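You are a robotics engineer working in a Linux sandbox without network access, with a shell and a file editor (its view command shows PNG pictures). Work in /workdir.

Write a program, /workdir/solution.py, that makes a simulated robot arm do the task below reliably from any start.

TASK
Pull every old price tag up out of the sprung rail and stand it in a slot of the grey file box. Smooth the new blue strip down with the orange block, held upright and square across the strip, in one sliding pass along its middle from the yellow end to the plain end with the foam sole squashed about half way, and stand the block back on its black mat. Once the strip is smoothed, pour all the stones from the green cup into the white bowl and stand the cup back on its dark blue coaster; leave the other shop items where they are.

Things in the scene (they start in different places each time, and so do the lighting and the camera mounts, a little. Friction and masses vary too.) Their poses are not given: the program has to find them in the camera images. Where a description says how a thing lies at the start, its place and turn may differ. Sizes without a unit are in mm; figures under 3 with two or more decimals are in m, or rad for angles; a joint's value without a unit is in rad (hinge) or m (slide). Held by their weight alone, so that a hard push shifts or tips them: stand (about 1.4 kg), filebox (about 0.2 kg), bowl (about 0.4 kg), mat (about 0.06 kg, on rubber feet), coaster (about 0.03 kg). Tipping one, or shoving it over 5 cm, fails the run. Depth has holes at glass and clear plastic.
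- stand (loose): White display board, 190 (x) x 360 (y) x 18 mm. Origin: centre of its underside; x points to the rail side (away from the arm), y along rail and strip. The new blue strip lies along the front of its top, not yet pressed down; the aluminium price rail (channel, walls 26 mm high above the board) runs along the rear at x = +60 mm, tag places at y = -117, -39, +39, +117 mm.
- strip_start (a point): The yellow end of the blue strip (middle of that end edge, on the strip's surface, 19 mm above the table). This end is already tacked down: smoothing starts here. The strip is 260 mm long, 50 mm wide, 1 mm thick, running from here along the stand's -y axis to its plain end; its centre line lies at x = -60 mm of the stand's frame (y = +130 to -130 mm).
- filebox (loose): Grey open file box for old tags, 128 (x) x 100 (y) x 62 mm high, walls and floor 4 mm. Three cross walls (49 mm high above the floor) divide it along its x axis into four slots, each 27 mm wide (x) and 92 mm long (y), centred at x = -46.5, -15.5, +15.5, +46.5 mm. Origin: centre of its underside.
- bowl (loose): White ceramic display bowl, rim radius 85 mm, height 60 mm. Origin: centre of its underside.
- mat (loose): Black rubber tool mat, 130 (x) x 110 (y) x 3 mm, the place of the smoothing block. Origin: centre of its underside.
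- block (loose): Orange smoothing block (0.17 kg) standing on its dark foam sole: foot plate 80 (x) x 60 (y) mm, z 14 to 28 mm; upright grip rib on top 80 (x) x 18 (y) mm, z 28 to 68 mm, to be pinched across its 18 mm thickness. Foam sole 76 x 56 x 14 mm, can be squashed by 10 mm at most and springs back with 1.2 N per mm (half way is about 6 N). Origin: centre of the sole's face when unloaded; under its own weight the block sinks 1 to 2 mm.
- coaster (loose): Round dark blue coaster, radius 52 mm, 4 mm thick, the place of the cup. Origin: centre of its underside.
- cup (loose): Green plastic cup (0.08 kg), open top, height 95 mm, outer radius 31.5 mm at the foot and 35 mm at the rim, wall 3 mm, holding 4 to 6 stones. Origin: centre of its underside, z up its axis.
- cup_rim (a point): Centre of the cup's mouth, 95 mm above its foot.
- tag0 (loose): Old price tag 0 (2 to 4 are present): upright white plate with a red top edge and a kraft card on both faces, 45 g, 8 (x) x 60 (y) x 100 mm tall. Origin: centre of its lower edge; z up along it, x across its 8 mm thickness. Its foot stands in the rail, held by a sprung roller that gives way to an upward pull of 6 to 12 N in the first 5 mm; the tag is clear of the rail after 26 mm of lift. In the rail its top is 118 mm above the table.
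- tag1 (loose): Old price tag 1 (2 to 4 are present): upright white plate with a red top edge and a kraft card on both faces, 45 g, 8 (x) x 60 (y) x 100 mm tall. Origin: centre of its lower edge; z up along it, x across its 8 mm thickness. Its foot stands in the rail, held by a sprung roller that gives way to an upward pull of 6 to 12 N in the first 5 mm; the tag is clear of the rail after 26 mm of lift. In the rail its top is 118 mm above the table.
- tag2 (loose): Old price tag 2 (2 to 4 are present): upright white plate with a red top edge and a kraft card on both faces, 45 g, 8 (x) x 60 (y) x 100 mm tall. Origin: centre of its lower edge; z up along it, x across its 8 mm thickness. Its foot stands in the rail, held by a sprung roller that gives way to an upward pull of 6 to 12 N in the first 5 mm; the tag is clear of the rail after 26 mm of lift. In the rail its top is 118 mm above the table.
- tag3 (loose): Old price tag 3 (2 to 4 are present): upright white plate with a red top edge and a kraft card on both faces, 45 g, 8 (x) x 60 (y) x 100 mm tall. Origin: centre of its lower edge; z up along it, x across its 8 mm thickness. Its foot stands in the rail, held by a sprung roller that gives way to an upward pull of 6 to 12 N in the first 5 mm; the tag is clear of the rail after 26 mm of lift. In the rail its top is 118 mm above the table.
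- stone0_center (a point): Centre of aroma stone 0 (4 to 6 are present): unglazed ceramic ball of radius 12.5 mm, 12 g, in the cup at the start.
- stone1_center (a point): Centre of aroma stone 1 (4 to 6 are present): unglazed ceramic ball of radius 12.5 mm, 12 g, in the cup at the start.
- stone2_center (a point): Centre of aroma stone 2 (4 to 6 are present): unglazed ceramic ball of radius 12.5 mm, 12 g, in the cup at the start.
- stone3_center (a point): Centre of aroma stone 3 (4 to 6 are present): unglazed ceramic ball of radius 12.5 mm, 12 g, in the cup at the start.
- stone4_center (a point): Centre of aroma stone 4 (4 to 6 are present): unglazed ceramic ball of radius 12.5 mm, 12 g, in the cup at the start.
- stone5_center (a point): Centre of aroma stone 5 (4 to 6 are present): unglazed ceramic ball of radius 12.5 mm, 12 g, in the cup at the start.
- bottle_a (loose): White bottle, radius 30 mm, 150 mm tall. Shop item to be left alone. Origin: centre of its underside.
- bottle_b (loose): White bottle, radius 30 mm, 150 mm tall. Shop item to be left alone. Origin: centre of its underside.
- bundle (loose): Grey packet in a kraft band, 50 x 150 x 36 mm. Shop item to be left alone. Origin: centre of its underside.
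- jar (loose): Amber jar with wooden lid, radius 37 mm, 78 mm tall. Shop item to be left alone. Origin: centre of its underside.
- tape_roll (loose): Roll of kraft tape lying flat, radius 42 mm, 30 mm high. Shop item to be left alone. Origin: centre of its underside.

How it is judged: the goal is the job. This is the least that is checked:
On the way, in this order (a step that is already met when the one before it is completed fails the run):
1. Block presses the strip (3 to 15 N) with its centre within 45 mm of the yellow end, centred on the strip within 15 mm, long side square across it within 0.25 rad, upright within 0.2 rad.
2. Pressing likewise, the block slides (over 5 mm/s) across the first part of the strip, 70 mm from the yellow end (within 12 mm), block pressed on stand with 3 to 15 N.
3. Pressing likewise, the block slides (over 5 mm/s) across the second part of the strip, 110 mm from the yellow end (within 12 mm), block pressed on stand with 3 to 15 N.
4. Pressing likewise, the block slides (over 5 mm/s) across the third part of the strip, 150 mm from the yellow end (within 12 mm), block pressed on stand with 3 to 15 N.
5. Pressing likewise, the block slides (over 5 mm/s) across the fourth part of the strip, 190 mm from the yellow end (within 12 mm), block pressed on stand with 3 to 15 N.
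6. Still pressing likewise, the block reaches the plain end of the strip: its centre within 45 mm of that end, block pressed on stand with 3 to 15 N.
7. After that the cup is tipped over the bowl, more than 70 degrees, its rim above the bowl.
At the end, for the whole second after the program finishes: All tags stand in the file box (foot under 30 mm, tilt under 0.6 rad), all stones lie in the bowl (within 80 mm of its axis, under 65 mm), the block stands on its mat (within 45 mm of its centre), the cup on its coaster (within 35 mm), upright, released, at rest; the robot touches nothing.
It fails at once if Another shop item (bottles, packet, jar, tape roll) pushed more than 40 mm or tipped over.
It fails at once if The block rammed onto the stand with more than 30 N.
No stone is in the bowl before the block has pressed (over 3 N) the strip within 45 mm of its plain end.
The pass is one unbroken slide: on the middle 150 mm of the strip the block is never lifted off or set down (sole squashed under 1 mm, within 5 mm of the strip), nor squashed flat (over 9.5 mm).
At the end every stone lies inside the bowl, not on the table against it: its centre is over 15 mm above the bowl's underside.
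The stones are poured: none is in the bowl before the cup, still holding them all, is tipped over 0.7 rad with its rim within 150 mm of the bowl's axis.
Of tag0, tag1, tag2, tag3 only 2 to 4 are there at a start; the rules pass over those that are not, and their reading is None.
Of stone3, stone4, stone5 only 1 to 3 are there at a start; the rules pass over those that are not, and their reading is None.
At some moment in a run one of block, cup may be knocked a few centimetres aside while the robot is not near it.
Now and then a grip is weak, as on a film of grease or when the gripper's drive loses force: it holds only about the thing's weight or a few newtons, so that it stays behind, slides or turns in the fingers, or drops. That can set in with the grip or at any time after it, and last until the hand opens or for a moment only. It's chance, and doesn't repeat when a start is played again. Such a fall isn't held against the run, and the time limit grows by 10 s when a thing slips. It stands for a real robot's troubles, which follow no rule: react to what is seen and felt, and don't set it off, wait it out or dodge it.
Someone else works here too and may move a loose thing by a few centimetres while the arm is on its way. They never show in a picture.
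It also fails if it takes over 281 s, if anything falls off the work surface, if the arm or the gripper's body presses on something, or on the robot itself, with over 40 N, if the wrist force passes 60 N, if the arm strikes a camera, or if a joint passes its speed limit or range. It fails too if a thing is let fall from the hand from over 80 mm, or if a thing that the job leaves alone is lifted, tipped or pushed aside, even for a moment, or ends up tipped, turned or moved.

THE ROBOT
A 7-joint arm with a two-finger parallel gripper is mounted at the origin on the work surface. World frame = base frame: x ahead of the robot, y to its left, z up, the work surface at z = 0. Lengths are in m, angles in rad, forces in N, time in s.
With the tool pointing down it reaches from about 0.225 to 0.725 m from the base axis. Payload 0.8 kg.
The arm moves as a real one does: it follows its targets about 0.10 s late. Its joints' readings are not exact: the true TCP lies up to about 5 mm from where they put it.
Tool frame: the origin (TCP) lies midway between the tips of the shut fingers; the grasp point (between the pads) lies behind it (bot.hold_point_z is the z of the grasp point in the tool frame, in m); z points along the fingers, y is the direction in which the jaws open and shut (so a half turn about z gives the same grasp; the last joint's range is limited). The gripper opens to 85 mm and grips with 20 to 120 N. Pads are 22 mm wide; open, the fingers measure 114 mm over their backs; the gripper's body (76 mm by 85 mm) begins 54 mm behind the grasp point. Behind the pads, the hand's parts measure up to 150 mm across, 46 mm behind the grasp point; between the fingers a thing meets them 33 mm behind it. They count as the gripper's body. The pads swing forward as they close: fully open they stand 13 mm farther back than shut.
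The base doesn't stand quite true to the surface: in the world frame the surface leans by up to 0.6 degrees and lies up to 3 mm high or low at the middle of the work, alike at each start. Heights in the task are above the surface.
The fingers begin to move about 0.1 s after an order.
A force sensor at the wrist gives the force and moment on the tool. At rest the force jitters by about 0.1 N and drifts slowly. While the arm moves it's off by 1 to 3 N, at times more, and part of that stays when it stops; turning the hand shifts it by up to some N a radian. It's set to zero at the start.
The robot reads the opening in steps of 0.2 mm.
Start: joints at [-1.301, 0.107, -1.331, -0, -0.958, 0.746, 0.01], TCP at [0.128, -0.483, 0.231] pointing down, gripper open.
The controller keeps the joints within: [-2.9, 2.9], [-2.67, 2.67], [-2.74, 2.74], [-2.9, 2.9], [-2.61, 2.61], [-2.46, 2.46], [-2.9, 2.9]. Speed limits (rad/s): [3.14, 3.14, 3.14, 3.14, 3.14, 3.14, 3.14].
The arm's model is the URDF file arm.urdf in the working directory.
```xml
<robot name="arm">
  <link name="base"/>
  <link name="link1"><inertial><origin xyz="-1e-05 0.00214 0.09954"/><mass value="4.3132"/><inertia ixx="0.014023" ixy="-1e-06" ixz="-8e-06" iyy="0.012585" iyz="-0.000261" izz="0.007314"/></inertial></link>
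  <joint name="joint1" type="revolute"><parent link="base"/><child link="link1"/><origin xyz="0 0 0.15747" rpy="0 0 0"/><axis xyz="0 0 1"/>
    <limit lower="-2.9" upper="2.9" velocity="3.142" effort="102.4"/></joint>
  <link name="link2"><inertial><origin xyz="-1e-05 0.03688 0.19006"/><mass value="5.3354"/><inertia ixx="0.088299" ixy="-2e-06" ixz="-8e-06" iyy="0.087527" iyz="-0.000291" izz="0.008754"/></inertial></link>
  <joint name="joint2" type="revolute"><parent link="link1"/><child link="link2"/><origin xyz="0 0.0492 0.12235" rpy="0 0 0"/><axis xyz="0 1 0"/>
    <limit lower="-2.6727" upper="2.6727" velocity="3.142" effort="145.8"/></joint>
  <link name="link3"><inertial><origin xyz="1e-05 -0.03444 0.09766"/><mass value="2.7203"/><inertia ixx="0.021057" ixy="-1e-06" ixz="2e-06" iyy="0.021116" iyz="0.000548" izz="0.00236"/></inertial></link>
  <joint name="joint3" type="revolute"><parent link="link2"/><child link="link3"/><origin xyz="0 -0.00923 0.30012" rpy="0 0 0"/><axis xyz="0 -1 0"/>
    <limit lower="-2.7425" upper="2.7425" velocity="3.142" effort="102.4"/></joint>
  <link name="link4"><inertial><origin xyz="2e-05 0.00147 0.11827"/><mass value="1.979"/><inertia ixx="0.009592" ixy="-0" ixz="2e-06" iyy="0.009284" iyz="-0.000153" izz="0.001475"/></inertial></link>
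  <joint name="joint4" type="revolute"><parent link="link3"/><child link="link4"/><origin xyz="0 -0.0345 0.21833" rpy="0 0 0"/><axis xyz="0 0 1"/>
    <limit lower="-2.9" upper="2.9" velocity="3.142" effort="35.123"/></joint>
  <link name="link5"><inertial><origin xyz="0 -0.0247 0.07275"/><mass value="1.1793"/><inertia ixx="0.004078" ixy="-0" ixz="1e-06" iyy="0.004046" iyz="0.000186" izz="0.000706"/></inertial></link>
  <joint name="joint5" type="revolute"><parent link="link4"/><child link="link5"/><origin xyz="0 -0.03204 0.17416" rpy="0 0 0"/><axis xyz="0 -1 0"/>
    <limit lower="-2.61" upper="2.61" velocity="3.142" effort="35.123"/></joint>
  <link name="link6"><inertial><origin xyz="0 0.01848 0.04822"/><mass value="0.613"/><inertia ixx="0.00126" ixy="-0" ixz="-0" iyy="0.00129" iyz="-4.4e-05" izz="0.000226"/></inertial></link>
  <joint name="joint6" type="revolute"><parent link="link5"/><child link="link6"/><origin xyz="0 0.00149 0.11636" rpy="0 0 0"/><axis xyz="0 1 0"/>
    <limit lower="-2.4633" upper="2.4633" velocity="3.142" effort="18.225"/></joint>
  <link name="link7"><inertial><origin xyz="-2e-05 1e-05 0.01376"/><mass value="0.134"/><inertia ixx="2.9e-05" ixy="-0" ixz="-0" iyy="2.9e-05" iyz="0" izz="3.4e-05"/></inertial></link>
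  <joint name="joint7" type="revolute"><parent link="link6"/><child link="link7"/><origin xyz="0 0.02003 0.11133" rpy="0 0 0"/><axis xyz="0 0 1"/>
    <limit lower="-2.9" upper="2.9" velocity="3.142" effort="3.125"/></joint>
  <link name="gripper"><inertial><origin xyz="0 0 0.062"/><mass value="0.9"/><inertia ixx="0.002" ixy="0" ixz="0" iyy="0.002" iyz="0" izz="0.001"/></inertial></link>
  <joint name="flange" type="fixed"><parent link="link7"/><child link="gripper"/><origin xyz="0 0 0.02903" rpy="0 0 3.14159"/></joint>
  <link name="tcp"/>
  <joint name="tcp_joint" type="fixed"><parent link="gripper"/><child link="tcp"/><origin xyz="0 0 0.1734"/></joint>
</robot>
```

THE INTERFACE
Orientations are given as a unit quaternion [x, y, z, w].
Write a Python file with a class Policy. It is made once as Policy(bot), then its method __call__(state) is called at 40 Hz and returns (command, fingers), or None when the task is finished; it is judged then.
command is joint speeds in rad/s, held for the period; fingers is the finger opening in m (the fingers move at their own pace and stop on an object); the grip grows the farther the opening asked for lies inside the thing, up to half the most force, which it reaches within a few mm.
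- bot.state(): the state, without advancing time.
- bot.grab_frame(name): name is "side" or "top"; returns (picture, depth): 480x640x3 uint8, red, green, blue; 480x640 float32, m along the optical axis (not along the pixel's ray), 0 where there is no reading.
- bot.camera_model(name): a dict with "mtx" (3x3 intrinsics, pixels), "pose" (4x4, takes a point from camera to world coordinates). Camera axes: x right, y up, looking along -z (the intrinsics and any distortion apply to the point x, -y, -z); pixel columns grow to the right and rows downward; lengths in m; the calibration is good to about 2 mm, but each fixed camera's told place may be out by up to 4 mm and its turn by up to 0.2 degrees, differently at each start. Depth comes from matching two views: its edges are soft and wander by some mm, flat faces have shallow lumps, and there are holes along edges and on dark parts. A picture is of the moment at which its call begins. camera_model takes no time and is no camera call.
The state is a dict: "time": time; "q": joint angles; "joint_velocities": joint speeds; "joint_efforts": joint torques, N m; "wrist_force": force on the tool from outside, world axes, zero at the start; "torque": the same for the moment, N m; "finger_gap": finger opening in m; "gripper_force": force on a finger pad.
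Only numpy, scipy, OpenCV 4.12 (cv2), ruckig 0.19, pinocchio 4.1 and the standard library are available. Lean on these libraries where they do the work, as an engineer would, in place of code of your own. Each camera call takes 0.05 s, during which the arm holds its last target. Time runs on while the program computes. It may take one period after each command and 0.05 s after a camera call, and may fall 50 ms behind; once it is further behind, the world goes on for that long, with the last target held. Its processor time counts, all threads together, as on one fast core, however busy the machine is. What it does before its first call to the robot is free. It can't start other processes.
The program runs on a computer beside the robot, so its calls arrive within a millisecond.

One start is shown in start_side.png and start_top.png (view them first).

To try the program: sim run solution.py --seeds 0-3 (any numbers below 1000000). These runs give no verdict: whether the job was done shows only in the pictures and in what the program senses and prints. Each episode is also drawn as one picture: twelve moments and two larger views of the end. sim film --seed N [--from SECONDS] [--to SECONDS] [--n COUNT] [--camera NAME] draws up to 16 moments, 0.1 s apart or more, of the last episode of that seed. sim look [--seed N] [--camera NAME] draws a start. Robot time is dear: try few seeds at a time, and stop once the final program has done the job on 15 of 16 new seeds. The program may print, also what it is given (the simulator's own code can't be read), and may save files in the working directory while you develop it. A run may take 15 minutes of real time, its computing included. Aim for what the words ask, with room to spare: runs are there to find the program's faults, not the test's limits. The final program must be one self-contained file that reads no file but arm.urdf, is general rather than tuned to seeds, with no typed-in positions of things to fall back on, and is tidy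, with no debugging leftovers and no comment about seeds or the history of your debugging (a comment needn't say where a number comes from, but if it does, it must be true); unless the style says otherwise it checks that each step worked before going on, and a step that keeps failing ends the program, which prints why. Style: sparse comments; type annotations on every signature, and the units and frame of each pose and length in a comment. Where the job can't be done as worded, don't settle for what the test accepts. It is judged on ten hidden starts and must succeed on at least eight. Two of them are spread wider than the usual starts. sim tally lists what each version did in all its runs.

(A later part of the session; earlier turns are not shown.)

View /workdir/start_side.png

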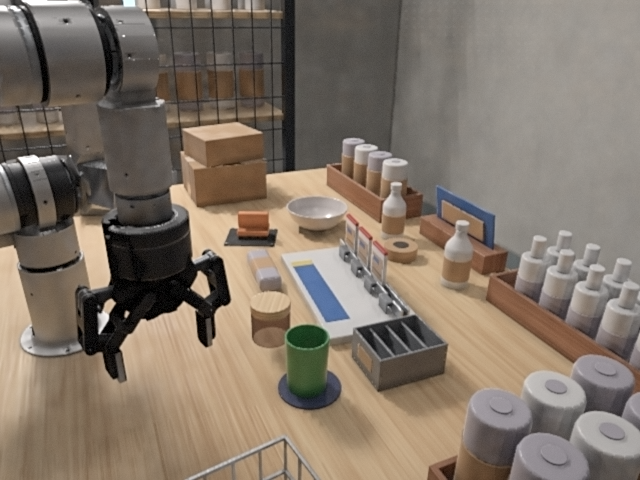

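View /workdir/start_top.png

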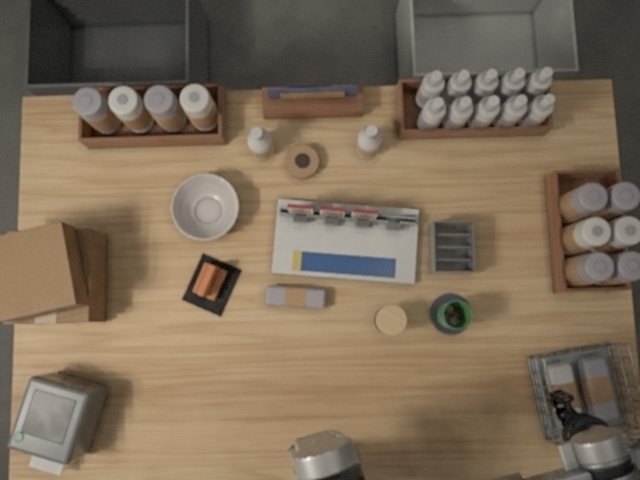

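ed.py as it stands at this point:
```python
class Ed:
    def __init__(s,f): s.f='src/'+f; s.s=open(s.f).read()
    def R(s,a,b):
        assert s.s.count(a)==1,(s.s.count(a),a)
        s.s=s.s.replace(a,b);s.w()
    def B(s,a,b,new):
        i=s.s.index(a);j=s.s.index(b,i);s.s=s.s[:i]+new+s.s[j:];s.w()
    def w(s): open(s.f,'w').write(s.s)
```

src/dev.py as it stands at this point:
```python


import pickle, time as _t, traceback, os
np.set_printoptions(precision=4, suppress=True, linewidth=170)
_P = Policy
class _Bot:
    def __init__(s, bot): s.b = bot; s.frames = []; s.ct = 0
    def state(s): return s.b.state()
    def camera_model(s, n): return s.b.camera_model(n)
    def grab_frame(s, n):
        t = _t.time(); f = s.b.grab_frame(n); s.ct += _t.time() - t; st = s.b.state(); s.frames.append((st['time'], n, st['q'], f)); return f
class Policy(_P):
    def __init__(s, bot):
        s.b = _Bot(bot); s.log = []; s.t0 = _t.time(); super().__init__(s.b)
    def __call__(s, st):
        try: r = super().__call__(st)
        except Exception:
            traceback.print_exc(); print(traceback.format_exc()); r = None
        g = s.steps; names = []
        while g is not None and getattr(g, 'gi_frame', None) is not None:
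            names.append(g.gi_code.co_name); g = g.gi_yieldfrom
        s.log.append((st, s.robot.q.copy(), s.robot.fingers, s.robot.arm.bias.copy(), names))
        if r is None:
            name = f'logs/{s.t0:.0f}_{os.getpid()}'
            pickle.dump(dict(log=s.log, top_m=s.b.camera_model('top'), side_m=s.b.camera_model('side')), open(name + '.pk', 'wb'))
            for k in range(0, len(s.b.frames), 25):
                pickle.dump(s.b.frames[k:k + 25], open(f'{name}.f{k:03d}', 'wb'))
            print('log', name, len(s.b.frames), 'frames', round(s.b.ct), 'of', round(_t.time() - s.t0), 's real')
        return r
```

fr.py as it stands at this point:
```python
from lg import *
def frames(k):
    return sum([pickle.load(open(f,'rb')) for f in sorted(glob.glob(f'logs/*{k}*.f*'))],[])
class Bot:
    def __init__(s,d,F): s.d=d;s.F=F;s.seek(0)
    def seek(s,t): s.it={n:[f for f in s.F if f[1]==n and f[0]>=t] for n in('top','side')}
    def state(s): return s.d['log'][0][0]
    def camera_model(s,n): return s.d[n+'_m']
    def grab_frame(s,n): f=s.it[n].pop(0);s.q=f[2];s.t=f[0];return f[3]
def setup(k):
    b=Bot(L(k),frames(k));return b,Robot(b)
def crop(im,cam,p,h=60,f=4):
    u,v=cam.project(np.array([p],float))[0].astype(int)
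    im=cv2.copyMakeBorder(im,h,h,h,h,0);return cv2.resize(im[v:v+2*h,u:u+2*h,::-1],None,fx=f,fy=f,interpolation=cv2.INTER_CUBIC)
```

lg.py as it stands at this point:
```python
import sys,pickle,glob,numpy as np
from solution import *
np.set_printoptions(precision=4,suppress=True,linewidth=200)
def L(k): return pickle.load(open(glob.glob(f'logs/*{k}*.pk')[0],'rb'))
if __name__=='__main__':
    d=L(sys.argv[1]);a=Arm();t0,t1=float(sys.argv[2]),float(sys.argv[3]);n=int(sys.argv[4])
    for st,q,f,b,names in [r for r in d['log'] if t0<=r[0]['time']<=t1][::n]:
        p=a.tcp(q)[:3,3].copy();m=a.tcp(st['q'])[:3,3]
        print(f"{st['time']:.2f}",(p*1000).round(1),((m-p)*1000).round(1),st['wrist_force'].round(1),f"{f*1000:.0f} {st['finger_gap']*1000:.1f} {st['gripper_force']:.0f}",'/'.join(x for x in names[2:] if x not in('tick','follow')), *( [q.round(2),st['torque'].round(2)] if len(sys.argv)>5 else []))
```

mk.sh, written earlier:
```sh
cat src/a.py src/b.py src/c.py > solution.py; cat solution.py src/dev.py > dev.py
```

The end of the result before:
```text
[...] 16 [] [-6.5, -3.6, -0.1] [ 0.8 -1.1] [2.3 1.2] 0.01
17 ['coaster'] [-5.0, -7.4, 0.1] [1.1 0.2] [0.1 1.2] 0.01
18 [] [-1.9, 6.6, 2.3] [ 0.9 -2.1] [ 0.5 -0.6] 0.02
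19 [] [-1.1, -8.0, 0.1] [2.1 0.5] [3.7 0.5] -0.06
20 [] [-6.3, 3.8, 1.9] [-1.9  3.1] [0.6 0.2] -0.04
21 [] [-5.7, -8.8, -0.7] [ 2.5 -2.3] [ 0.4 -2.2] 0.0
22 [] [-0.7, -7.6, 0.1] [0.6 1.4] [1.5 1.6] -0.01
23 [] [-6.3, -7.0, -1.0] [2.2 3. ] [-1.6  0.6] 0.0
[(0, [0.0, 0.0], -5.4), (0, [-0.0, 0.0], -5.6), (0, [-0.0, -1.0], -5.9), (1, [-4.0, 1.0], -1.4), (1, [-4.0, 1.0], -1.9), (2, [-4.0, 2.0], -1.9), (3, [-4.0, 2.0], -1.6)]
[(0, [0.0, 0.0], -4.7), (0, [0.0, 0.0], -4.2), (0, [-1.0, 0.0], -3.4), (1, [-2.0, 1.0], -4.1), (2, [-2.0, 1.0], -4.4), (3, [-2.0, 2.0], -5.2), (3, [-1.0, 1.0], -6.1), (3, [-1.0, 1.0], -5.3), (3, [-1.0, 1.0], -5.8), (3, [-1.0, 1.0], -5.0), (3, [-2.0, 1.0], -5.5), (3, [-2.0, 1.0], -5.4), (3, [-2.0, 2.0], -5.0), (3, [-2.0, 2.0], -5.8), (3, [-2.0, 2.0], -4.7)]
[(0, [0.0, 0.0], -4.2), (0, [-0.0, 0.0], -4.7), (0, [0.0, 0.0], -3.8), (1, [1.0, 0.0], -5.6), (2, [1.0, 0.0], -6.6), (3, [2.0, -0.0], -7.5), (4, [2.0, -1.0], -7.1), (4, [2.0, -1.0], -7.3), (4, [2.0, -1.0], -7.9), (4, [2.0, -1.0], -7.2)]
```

```bash
cd /workdir; python3 - <<'E'
from ed import Ed
a=Ed('a.py');c=Ed('c.py')
a.R("return closed(self.is_grey & walls, 9) & walls, grown(self.height > 0.078, 3)","""grey = (self.red - self.blue < 0.24) & ~self.is_green & ~self.is_blue
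            return closed(grey & walls, 9) & walls, grown(self.height > 0.078, 7)""")
c.R("""        yield from robot.open(0.085)
        self.known[CUP.name] = coaster.pose
""","""        yield from robot.open(0.085)
        self.left = robot.actual @ PAD
        self.known[CUP.name] = coaster.pose
""")
c.R("""        if cup.views[0].stones_in""","""        print("cup left", (cup.pose - self.left)[:3, 3] @ self.left[:3, 1], self.left[:2, 1], apart(cup.pose, self.known["coaster"]))
        if cup.views[0].stones_in""")
E
sh mk.sh; python3 t2.py | cut -c1-200;  time sim run dev.py --seeds 1-4
```

```text
0 [] [-5.0, 3.9, 0.7] [ 1.  -0.5] [-1.2  3.3] -0.01
1 [] [-6.8, 4.7, 1.4] [ 1.2 -0.7] [ 0.7 -1.5] -0.06
2 [] [-4.1, 6.2, 1.0] [1.1 2.2] [-1.6  1.2] -0.0
3 [] [-4.9, -7.3, -0.1] [1.5 1.4] [-1.1  0.8] 0.04
4 [] [-3.0, -7.7, -0.7] [-3.2  2.8] [-1.5  2.4] 0.03
5 [] [-4.6, 5.8, -0.9] [-1.3 -3.2] [-0.6 -0.9] -0.02
6 [] [-2.9, -5.7, -0.3] [1.  0.4] [-0.1  1.3] 0.02
7 [] [-6.5, -9.3, -0.9] [0.2 2.1] [0.4 1.8] 0.04
8 [] [-2.7, -6.2, 0.0] [ 1.1 -0.7] [0.5 1.7] 0.04
9 [] [-0.4, 6.6, 0.4] [-0.2  1.4] [-0.2  2.2] -0.04
10 [] [-4.6, -5.4, 1.1] [-1.  -6.7] [-0.9 -0.7] 0.02
11 ['mat'] [-4.6, 3.7, -0.3] [0.9 3.5] [0.5 1.3] 0.01
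12 [] [-6.4, 6.2, -0.2] [ 1.3 -0.9] [2.1 0. ] -0.03
13 [] [-1.8, -7.7, 0.7] [ 1.  -1.3] [ 0.5 -1.9] -0.02
14 [] [-6.3, -4.3, 0.5] [ 1.2 -3.8] [ 0.9 -0.5] -0.02
15 ['mat', 'coaster'] [-5.7, -7.1, -0.7] [-0.3 -1.6] [ 0.2 -2.2] -0.0
16 [] [-6.4, -3.1, -0.3] [ 0.8 -1.1] [2.3 1.2] 0.01
17 ['coaster'] [-4.8, -7.8, 0.1] [1.1 0.2] [0.1 1.2] 0.01
18 [] [-2.0, 6.4, 2.3] [ 0.9 -2.1] [ 0.5 -0.6] 0.02
19 [] [-2.5, -6.2, -0.3] [2.1 0.5] [3.7 0.5] -0.06
20 [] [-3.3, 6.0, 1.3] [-1.9  3.1] [0.6 0.2] -0.04
21 [] [-4.7, -9.5, -0.8] [ 2.5 -2.3] [ 0.4 -2.2] 0.0
22 [] [-2.5, -7.1, -0.1] [0.6 1.4] [1.5 1.6] -0.01
23 [] [-6.9, -7.7, -0.8] [2.2 3. ] [-1.6  0.6] 0.0
[(0, [0.0, 0.0], -6.1), (0, [-0.0, 0.0], -6.3), (0, [-0.0, -0.0], -6.2), (1, [-3.0, 1.0], -3.3), (1, [-3.0, 1.0], -3.3), (2, [-3.0, 1.0], -3.4), (3, [-3.0, 1.0], -3.1)]
[(0, [0.0, 0.0], -4.1), (0, [-0.0, -0.0], -3.4), (0, [-1.0, -0.0], -2.9), (1, [-2.0, 1.0], -3.8), (2, [-1.0, 1.0], -4.3), (3, [-1.0, 1.0], -5.0), (3, [0.0, 1.0], -6.5), (3, [-1.0, 0.0], -5.1), (3, [-1
[(0, [0.0, 0.0], -4.8), (0, [-0.0, -0.0], -5.4), (0, [0.0, 0.0], -4.5), (1, [1.0, -0.0], -6.1), (2, [1.0, 0.0], -7.3), (3, [1.0, 0.0], -7.3), (4, [1.0, -0.0], -7.0), (4, [1.0, -0.0], -7.3), (4, [1.0, 
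seed 1: ran (151.68 s, 1.96 s of it while the program computed)
  peaks (forces smoothed over 0.04 s; joint_speed as a share of its limit): {'wrist_N': 7.16, 'joint_speed': 0.55}; upsets: ['cup knocked at 41.4 s']
  printed:
    seat [ 0.0005 -0.0005  0.0013] [-0.0021 -0.0003  0.    ] 0
    seat [ 0.0006 -0.0004  0.0014] [-0.0056 -0.0007  0.    ] 1
    56.6 s, filing the tags: the tag does not go down into its slot.
    seat [ 0.0001 -0.0001  0.0018] [-0.0056 -0.0007  0.    ] 2
    seat [ 0.0001 -0.0003  0.0019] [-0.0056 -0.0007  0.    ] 3
    filed 4 of 4
    block touch [-0.      0.0003 -0.0002]
    press 5.728916615301806 [ 0.0011 -0.0006  0.0039] 105.625
    pass 5.990248918978828 7.330170818986233 0.0013075556731364606
    set down [ 0.0001 -0.0002  0.002 ]
    block left -0.00855320020130167
    turn -0.01201396259261584
    turn -0.027563047427220027
    turn -0.003379509794288709
    set down [ 0.     -0.0003  0.0011]
    cup left 0.005359052370684559 [ 1.     -0.0006] 0.005319454471034284
    Done: the tags are filed, the strip is smoothed and the stones are poured.
    log logs/1799225609_27908 122 frames 54 of 313 s real
seed 2: ran (106.63 s, 3.08 s of it while the program computed)
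  peaks (forces smoothed over 0.04 s; joint_speed as a share of its limit): {'wrist_N': 6.83, 'joint_speed': 0.55}; upsets: ['cup knocked at 55.0 s', 'bowl was moved 19 mm at 103.6 s']
  printed:
    seat [ 0.0005 -0.0004 -0.0002] [ 0.0026 -0.0003  0.    ] 0
    seat [ 0.0004 -0.0002  0.0001] [ 0.0026 -0.0003  0.    ] 1
    seat [ 0.0003 -0.0001  0.    ] [ 0.0026 -0.0003  0.    ] 2
    filed 3 of 3
    block touch [ 0.0002 -0.0002  0.0031]
    press 6.062985264904314 [ 0.0012 -0.0005  0.0059] 73.1667
    pass 5.533512350215816 7.057626685503605 0.00025908247489731694
    set down [ 0.0002  0.0001 -0.0014]
    block left 0.0018957134856506927
    88.5 s, pouring the stones: there is no room to take the cup and pour from it.
    89.1 s, pouring the stones: there is no room to take the cup and pour from it.
    89.7 s, pouring the stones: there is no room to take the cup and pour from it.
    90.3 s, pouring the stones: there is no room to take the cup and pour from it.
    92.1 s, pouring the stones: there is no room to take the cup and pour from it.
    105.0 s, pouring the stones: the bowl has been moved.
    Stopped: pouring the stones went wrong 6 times running, for the reasons above.
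    log logs/1799225609_27907 96 frames 44 of 221 s real
seed 3: ran (99.58 s, 1.61 s of it while the program computed)
  peaks (forces smoothed over 0.04 s; joint_speed as a share of its limit): {'wrist_N': 6.79, 'joint_speed': 0.48}; upsets: ['bowl was moved 25 mm at 3.6 s', 'cup knocked at 34.5 s']
  printed:
    8.9 s, filing the tags: the grip on the tag is weak.
    seat [0.0007 0.0002 0.001 ] [-0.0009 -0.      0.    ] 0
    seat [0.0003 0.0001 0.0012] [-0.0007 -0.      0.    ] 1
    49.4 s, filing the tags: there is no route to the next place.
    seat [0.0007 0.0002 0.0036] [-0.0008 -0.      0.    ] 2
    67.3 s, filing the tags: there is no route to the next place.
    67.7 s, filing the tags: there is no route to the next place.
    73.6 s, filing the tags: the grip on the tag is weak.
    seat [0.0003 0.0003 0.0016] [-0.0009 -0.      0.    ] 3
    filed 4 of 4
    95.5 s, smoothing the strip: there is no route to the next place.
    95.8 s, smoothing the strip: there is no route to the next place.
    96.2 s, smoothing the strip: there is no route to the next place.
    96.7 s, smoothing the strip: there is no route to the next place.
    97.3 s, smoothing the strip: there is no route to the next place.
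    97.8 s, smoothing the strip: there is no route to the next place.
    Stopped: smoothing the strip went wrong 6 times running, for the reasons above.
    log logs/1799225609_27905 105 frames 48 of 208 s real
seed 4: ran (17.35 s, 0.75 s of it while the program computed)
  peaks (forces smoothed over 0.04 s; joint_speed as a share of its limit): {'wrist_N': 7.14, 'joint_speed': 0.23}
  printed:
    11.1 s, filing the tags: there is no route to the next place.
    12.0 s, filing the tags: there is no route to the next place.
    13.0 s, filing the tags: there is no route to the next place.
    13.9 s, filing the tags: there is no route to the next place.
    14.8 s, filing the tags: there is no route to the next place.
    15.8 s, filing the tags: there is no route to the next place.
    Stopped: filing the tags went wrong 6 times running, for the reasons above.
    log logs/1799225609_27906 35 frames 19 of 44 s real
seed 1 drawn, picture: /workdir/pics/film_34_1.png
seed 2 drawn, picture: /workdir/pics/film_34_2.png
seed 3 drawn, picture: /workdir/pics/film_34_3.png
seed 4 drawn, picture: /workdir/pics/film_34_4.png
4 run

real	5m22.681s
user	0m0.025s
sys	0m0.012s
```

```bash
cd /workdir; cat > rp.py <<'E'
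from fr import *
import io,contextlib
def replay(k,until):
    d=L(k);b=Bot(d,frames(k));p=Policy(b)
    with contextlib.redirect_stdout(io.StringIO()):
        for st,q,*_ in d['log']:
            if st['time']>until: break
            if p(st) is None: break
    return p,p.steps.gi_frame.f_locals['self'],b
def relief_png(r,fn='m.png',pts=None):
    h=cv2.applyColorMap(np.clip(r.relief.top/.3*255,0,255).astype('u1'),cv2.COLORMAP_TURBO)[::-1,::-1]
    cv2.imwrite(fn,cv2.resize(h,None,fx=5,fy=5,interpolation=cv2.INTER_NEAREST))
E
python3 - <<'E'
from rp import *
ims=[]
for k,t in(('27906',12),('27905',96),('27907',89)):
    o=Robot.route;last=[]
    def spy(s,q,g,l):
        r=o(s,q,g,l)
        if r is None: last.append((q,g,l))
        return r
    Robot.route=spy
    p,j,b=replay(k,t);Robot.route=o;r=p.robot;relief_png(r);ims.append(cv2.imread('m.png'))
    print(k,len(last),r.q)
    if last:
        q,g,l=last[0];s=r.arm.tcp(q);print(s[:3,3],g[:3,3],l)
        for lv in(.17,.21,.27):
            f,e=(shift(z=max(0,lv-x[2,3]))@x for x in(s,g));j1=r.plan(straight(s,f),q);j2=None if j1 is None else r.plan(swing(f,e,False),j1[-1])
            print(lv,j1 is None,j2 is None,None if j2 is None else np.array([r.clearance([x]) for x in j2[::2]]).round(3))
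cv2.imwrite('m.png',np.vstack(ims))
E
python3 lg.py 27908 43 58 8
```

View /workdir/m.png

```text
27906 1 [ 0.1114  0.3475 -1.2437 -0.0067 -0.786   0.7668 -1.3296]
[0.569  0.0566 0.1263] [0.6389 0.3819 0.165 ] Load(name='tag', width=0.008, hang=0.08800000000000001)
0.17 False False [0.117 0.119 0.153 0.178 0.177 0.178 0.176 0.141 0.132 0.144]
0.21 False True None
0.27 False True None
27905 7 [ 0.8144  0.1665 -1.3655 -0.0077 -0.8502  0.764  -0.8692]
[0.429  0.2936 0.1919] [ 0.577  -0.0123  0.1415] None
0.17 False False [0.062 0.062 0.032 0.037 0.037 0.022 0.022 0.022 0.013 0.013]
0.21 False False [0.062 0.062 0.032 0.037 0.037 0.022 0.022 0.022 0.013 0.013]
0.27 False False [0.062 0.062 0.032 0.037 0.037 0.022 0.022 0.022 0.013 0.013]
27907 0 [ 0.8245 -0.225  -1.7905 -0.0065 -0.9007  0.6752  0.9042]
43.01 [646.2 165.4  86. ] [-0.2 -0.   3.3] [ 0.4 -1.2 -0.4] 36 35.9 0 file_next_tag/pull_tag/touch/line
43.21 [646.2 165.4  86. ] [0.4 0.1 0.1] [-0.   0.3  0.5] 36 35.9 0 file_next_tag/pull_tag/touch/wait
43.51 [646.2 165.4  86. ] [0.5 0.2 0.1] [0.  0.2 0.9] 36 35.9 0 file_next_tag/pull_tag/centre_on_tag/feel
43.71 [646.2 165.4  86. ] [0.5 0.1 0.1] [ 0.1 -0.3  0.7] 25 35.9 0 file_next_tag/pull_tag/centre_on_tag/step_to
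43.91 [646.2 165.4  86. ] [ 0.3  0.1 -0.1] [ 0.1 -0.6  0.6] 20 23.3 0 file_next_tag/pull_tag/centre_on_tag/step_to
44.11 [646.2 165.4  86. ] [ 0.1  0.  -0.5] [-0.  -0.3  0.3] 16 19.0 0 file_next_tag/pull_tag/centre_on_tag/step_to
44.31 [646.2 165.4  86. ] [ 0.1  0.1 -0.5] [ 0.1 -0.1 -0.1] 12 14.5 0 file_next_tag/pull_tag/centre_on_tag/step_to
44.51 [646.2 165.4  86. ] [ 0.2  0.  -0.4] [0.2 0.1 0.3] 7 10.2 0 file_next_tag/pull_tag/centre_on_tag/step_to
44.71 [646.2 165.4  86. ] [ 0.1  0.  -0.2] [-0.1 -0.2 -0.2] 3 7.1 59 file_next_tag/pull_tag/centre_on_tag/step_to
44.91 [646.2 165.4  86. ] [ 0.1 -0.  -0.2] [-0.  -0.2  0.6] 0 7.1 59 file_next_tag/pull_tag/grip
45.11 [646.2 165.5  86.1] [ 0.   0.  -0.3] [ 0.  -0.3  0.6] 0 7.1 59 file_next_tag/pull_tag/line
45.31 [646.2 165.5  90.6] [-0.5 -0.1 -4.8] [ 0.9  0.1 -0.7] 0 7.1 59 file_next_tag/pull_tag/line
45.51 [646.2 165.5  95.6] [-0.4 -0.1 -6.8] [ 1.7 -0.2 -5.9] 0 7.1 58 file_next_tag/pull_tag/line
45.71 [646.3 165.5 100.5] [-0.7 -0.1 -2. ] [-0.3 -0.5 -1.9] 0 7.1 59 file_next_tag/pull_tag/line
45.91 [646.3 165.5 102. ] [-0.5 -0.1  1.1] [-1.9 -0.7  0.8] 0 7.1 59 file_next_tag/pull_tag/line
46.11 [646.3 165.5 115.5] [ -0.6  -0.2 -10.2] [ 0.4  0.8 -1.5] 0 7.1 59 file_next_tag/pull_tag/line
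46.31 [646.3 165.6 129.6] [ 1.7  0.4 -5.9] [-0.3 -0.1 -0.4] 0 7.1 59 file_next_tag/pull_tag/line
46.51 [646.3 165.6 131. ] [1.1 0.2 1. ] [-0.2  0.1  0.5] 0 7.1 59 file_next_tag/pull_tag/wait
46.71 [646.3 165.6 131. ] [0.5 0.  0.7] [ 0.5 -0.2 -0.5] 0 7.1 59 file_next_tag/seat_tag/find/look/wait
47.12 [646.3 165.6 135.9] [-0.1 -0.1 -4.7] [ 0.2  0.1 -0.6] 0 7.1 59 file_next_tag/seat_tag/travel
47.32 [646.3 165.6 165.4] [ -1.3  -0.4 -22.3] [-0.7  0.8  0.1] 0 7.1 59 file_next_tag/seat_tag/travel
47.52 [646.3 165.6 206.4] [  0.9   0.1 -21.4] [2.3 0.7 1. ] 0 7.1 59 file_next_tag/seat_tag/travel
47.72 [646.3 165.6 225.5] [ 1.6  0.3 -5. ] [-0.1  0.8  0.4] 0 7.1 59 file_next_tag/seat_tag/travel
47.92 [646.5 164.7 226.4] [0.4 0.9 1.8] [-0.2  0.1 -0.1] 0 7.1 59 file_next_tag/seat_tag/travel
48.12 [651.4 146.5 226.4] [-4.4 15.3 -0.4] [-0.3 -0.2  0.1] 0 7.1 59 file_next_tag/seat_tag/travel
48.32 [661.2 101.7 226.4] [-6.9 30.2 -0.5] [-0.2  0.4  0.1] 0 7.1 59 file_next_tag/seat_tag/travel
48.52 [669.2  43.6 226.4] [-4.9 34.3 -0.7] [0.2 0.3 1. ] 0 7.1 59 file_next_tag/seat_tag/travel
48.72 [672.1 -15.2 226.4] [-1.9 34.4 -0.8] [-0.2 -1.4 -0.8] 0 7.1 59 file_next_tag/seat_tag/travel
48.92 [669.7 -74.2 226.4] [ 1.1 34.4 -0.8] [1.2 0.6 0.5] 0 7.1 59 file_next_tag/seat_tag/travel
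49.12 [ 662.1 -133.   226.4] [ 4.2 34.2 -0.9] [ 2.1 -1.8 -0.3] 0 7.1 59 file_next_tag/seat_tag/travel
49.32 [ 649.3 -190.9  226.4] [ 7.2 33.8 -0.9] [ 1.3 -1.2  0.3] 0 7.1 59 file_next_tag/seat_tag/travel
49.52 [ 631.4 -247.7  226.4] [10.2 33.1 -1. ] [ 0.3 -1.3 -0.2] 0 7.1 59 file_next_tag/seat_tag/travel
49.72 [ 608.5 -302.7  226.4] [13.1 32.2 -1. ] [ 1.9 -2.  -0.2] 0 7.1 59 file_next_tag/seat_tag/travel
49.92 [ 580.7 -355.7  226.4] [16. 31. -1.] [ 0.   1.1 -0. ] 0 7.1 59 file_next_tag/seat_tag/travel
50.12 [ 549.9 -403.7  226.4] [17.1 27.3 -1.1] [ 0.7  0.8 -1.2] 0 7.1 59 file_next_tag/seat_tag/travel
50.32 [ 529.6 -431.3  226.4] [ 8.8 13.2 -1.2] [ 0.5 -0.3 -0.4] 0 7.1 59 file_next_tag/seat_tag/travel
50.52 [ 524.7 -437.4  226.4] [-0.2  1.4 -1. ] [-0.2 -0.3 -0. ] 0 7.1 59 file_next_tag/seat_tag/travel
50.72 [ 524.7 -437.4  221.6] [0.3 0.8 4.3] [ 0.4  0.7 -0. ] 0 7.1 59 file_next_tag/seat_tag/travel
50.92 [ 524.7 -437.4  195.4] [ 1.5 -0.2 17.4] [2.1 1.5 1.9] 0 7.1 59 file_next_tag/seat_tag/travel
51.12 [ 524.7 -437.4  175.1] [-0.4  1.1  6.6] [-0.2  0.5 -1. ] 0 7.1 59 file_next_tag/seat_tag/travel
51.32 [ 524.7 -437.4  173.8] [ 0.   0.5 -0.6] [ 0.3  1.1 -0.3] 0 7.1 59 file_next_tag/seat_tag/confirm/wait
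51.62 [ 524.7 -437.4  173.8] [0.7 0.2 0.7] [ 0.1  0.6 -0. ] 0 7.1 59 file_next_tag/seat_tag/touch/feel
51.82 [ 524.7 -437.4  172. ] [0.6 0.2 2.3] [ 0.4  0.4 -0.1] 0 7.1 59 file_next_tag/seat_tag/touch/line
52.02 [ 524.7 -437.4  162.3] [ 0.5 -0.2  6.8] [-0.3 -0.9  0.8] 0 7.1 59 file_next_tag/seat_tag/touch/line
52.22 [ 524.7 -437.4  152.3] [ 0.2 -0.1  6.3] [-0.1 -0.1  0. ] 0 7.1 59 file_next_tag/seat_tag/touch/line
52.42 [ 526.5 -438.5  153.8] [ 0.9 -0.3 -1.3] [1.8 0.6 3.2] 0 7.1 60 file_next_tag/seat_tag/lift/line
52.62 [ 526.5 -438.5  164.5] [ -1.3   0.8 -10.5] [-0.  -1.  -0.6] 0 7.1 60 file_next_tag/seat_tag/lift/line
52.82 [ 526.5 -438.5  168.4] [ 0.3 -0.9 -1.1] [0.5 0.4 0.2] 0 7.1 60 file_next_tag/seat_tag/line
53.02 [ 525.4 -433.   168.4] [ 0.2 -5.3 -0.4] [ 0.   0.2 -0.3] 0 7.1 60 file_next_tag/seat_tag/line
53.22 [ 525.  -431.4  168.4] [ 0.8 -0.3  1.3] [0.7 0.6 0. ] 0 7.1 60 file_next_tag/seat_tag/touch/wait
53.42 [ 525.  -431.4  168.4] [ 0.2 -0.   0.2] [0.  0.4 0.3] 0 7.1 60 file_next_tag/seat_tag/touch/line
53.62 [ 525.  -431.4  161.9] [ 0.3 -0.3  5.7] [ 0.3 -0.1  0.1] 0 7.1 60 file_next_tag/seat_tag/touch/line
53.82 [ 525.  -431.4  151.9] [-0.5  0.2  6.5] [ 0.2  0.6 -0.8] 0 7.1 60 file_next_tag/seat_tag/touch/line
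54.02 [ 525.  -431.4  141.9] [-0.1 -0.1  6.2] [-0.1  0.6 -0.2] 0 7.1 60 file_next_tag/seat_tag/touch/line
54.22 [ 525.  -431.4  131.9] [ 0.  -0.1  5.8] [0.1 0.9 0.9] 0 7.1 60 file_next_tag/seat_tag/touch/line
54.42 [ 525.  -431.4  121.9] [ 0.1 -0.   5.8] [ 0.7 -0.5  0.9] 0 7.1 60 file_next_tag/seat_tag/touch/line
54.62 [ 525.  -431.6  126.5] [ 0.2 -0.2 -1.7] [-1.5  0.8  5.7] 0 7.1 60 file_next_tag/seat_tag/lift/line
54.82 [ 525.  -431.6  138.2] [ -0.5   0.8 -11.6] [ 0.2  0.3 -0.8] 0 7.1 60 file_next_tag/seat_tag/lift/line
55.02 [ 525.  -432.   139.7] [ 1.6 -0.7  0.9] [0.6 0.3 1.1] 0 7.1 60 file_next_tag/seat_tag/line
55.22 [ 524.6 -440.5  139.7] [0.8 6.9 0.7] [ 0.6  0.7 -0. ] 0 7.1 60 file_next_tag/seat_tag/line
55.42 [ 524.4 -443.4  139.7] [-0.6  0.  -0.2] [ 0.3 -0.6  0.6] 0 7.1 60 file_next_tag/seat_tag/touch/wait
55.62 [ 524.4 -443.4  139.7] [ 0.  -0.2  0.2] [0.4 0.5 0.3] 0 7.1 60 file_next_tag/seat_tag/touch/feel
55.82 [ 524.4 -443.4  134.4] [ 0.1 -0.1  5.3] [ 0.5  0.5 -0. ] 0 7.1 60 file_next_tag/seat_tag/touch/line
56.02 [ 524.4 -443.4  124.4] [ 0.4 -0.4  6.9] [0.3 0.6 0.4] 0 7.1 60 file_next_tag/seat_tag/touch/line
56.22 [ 524.  -443.5  125.7] [ 0.4 -0.5 -0.8] [-0.7  0.3  5.4] 0 7.1 60 file_next_tag/seat_tag/lift/line
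56.42 [ 524.  -443.5  137.2] [ -0.7   1.  -11.1] [ 0.5  0.  -0.7] 0 7.1 60 file_next_tag/seat_tag/lift/line
56.62 [ 524.  -443.5  139.9] [ 1.2 -0.8 -0.3] [ 0.3 -0.4  0.5] 0 7.1 60 back_out/lift/line
56.82 [ 524.  -443.5  151.4] [ -0.9   0.9 -11.2] [ 0.5  0.3 -0.9] 0 7.1 60 back_out/lift/line
57.02 [ 524.  -443.5  168.2] [ 0.7 -0.6 -7.4] [0.5 0.1 0.9] 0 7.1 60 back_out/lift/line
57.22 [ 524.  -443.5  170.1] [ 0.7 -0.6  0.8] [ 0.5  0.9 -0.5] 0 7.1 60 file_next_tag/seat_tag/find/uncover/travel
57.42 [ 524.  -443.4  185.7] [ -0.5   0.5 -12.1] [-0.4 -0.  -0.3] 0 7.1 60 file_next_tag/seat_tag/find/uncover/travel
57.62 [ 524.  -443.4  211.6] [  0.5  -0.2 -12.6] [-1.   1.1 -0.3] 0 7.1 60 file_next_tag/seat_tag/find/uncover/travel
57.82 [ 524.  -443.4  217.5] [ 1.1 -0.7  1.4] [0.9 0.2 0.8] 0 7.1 60 file_next_tag/seat_tag/find/uncover/travel
```

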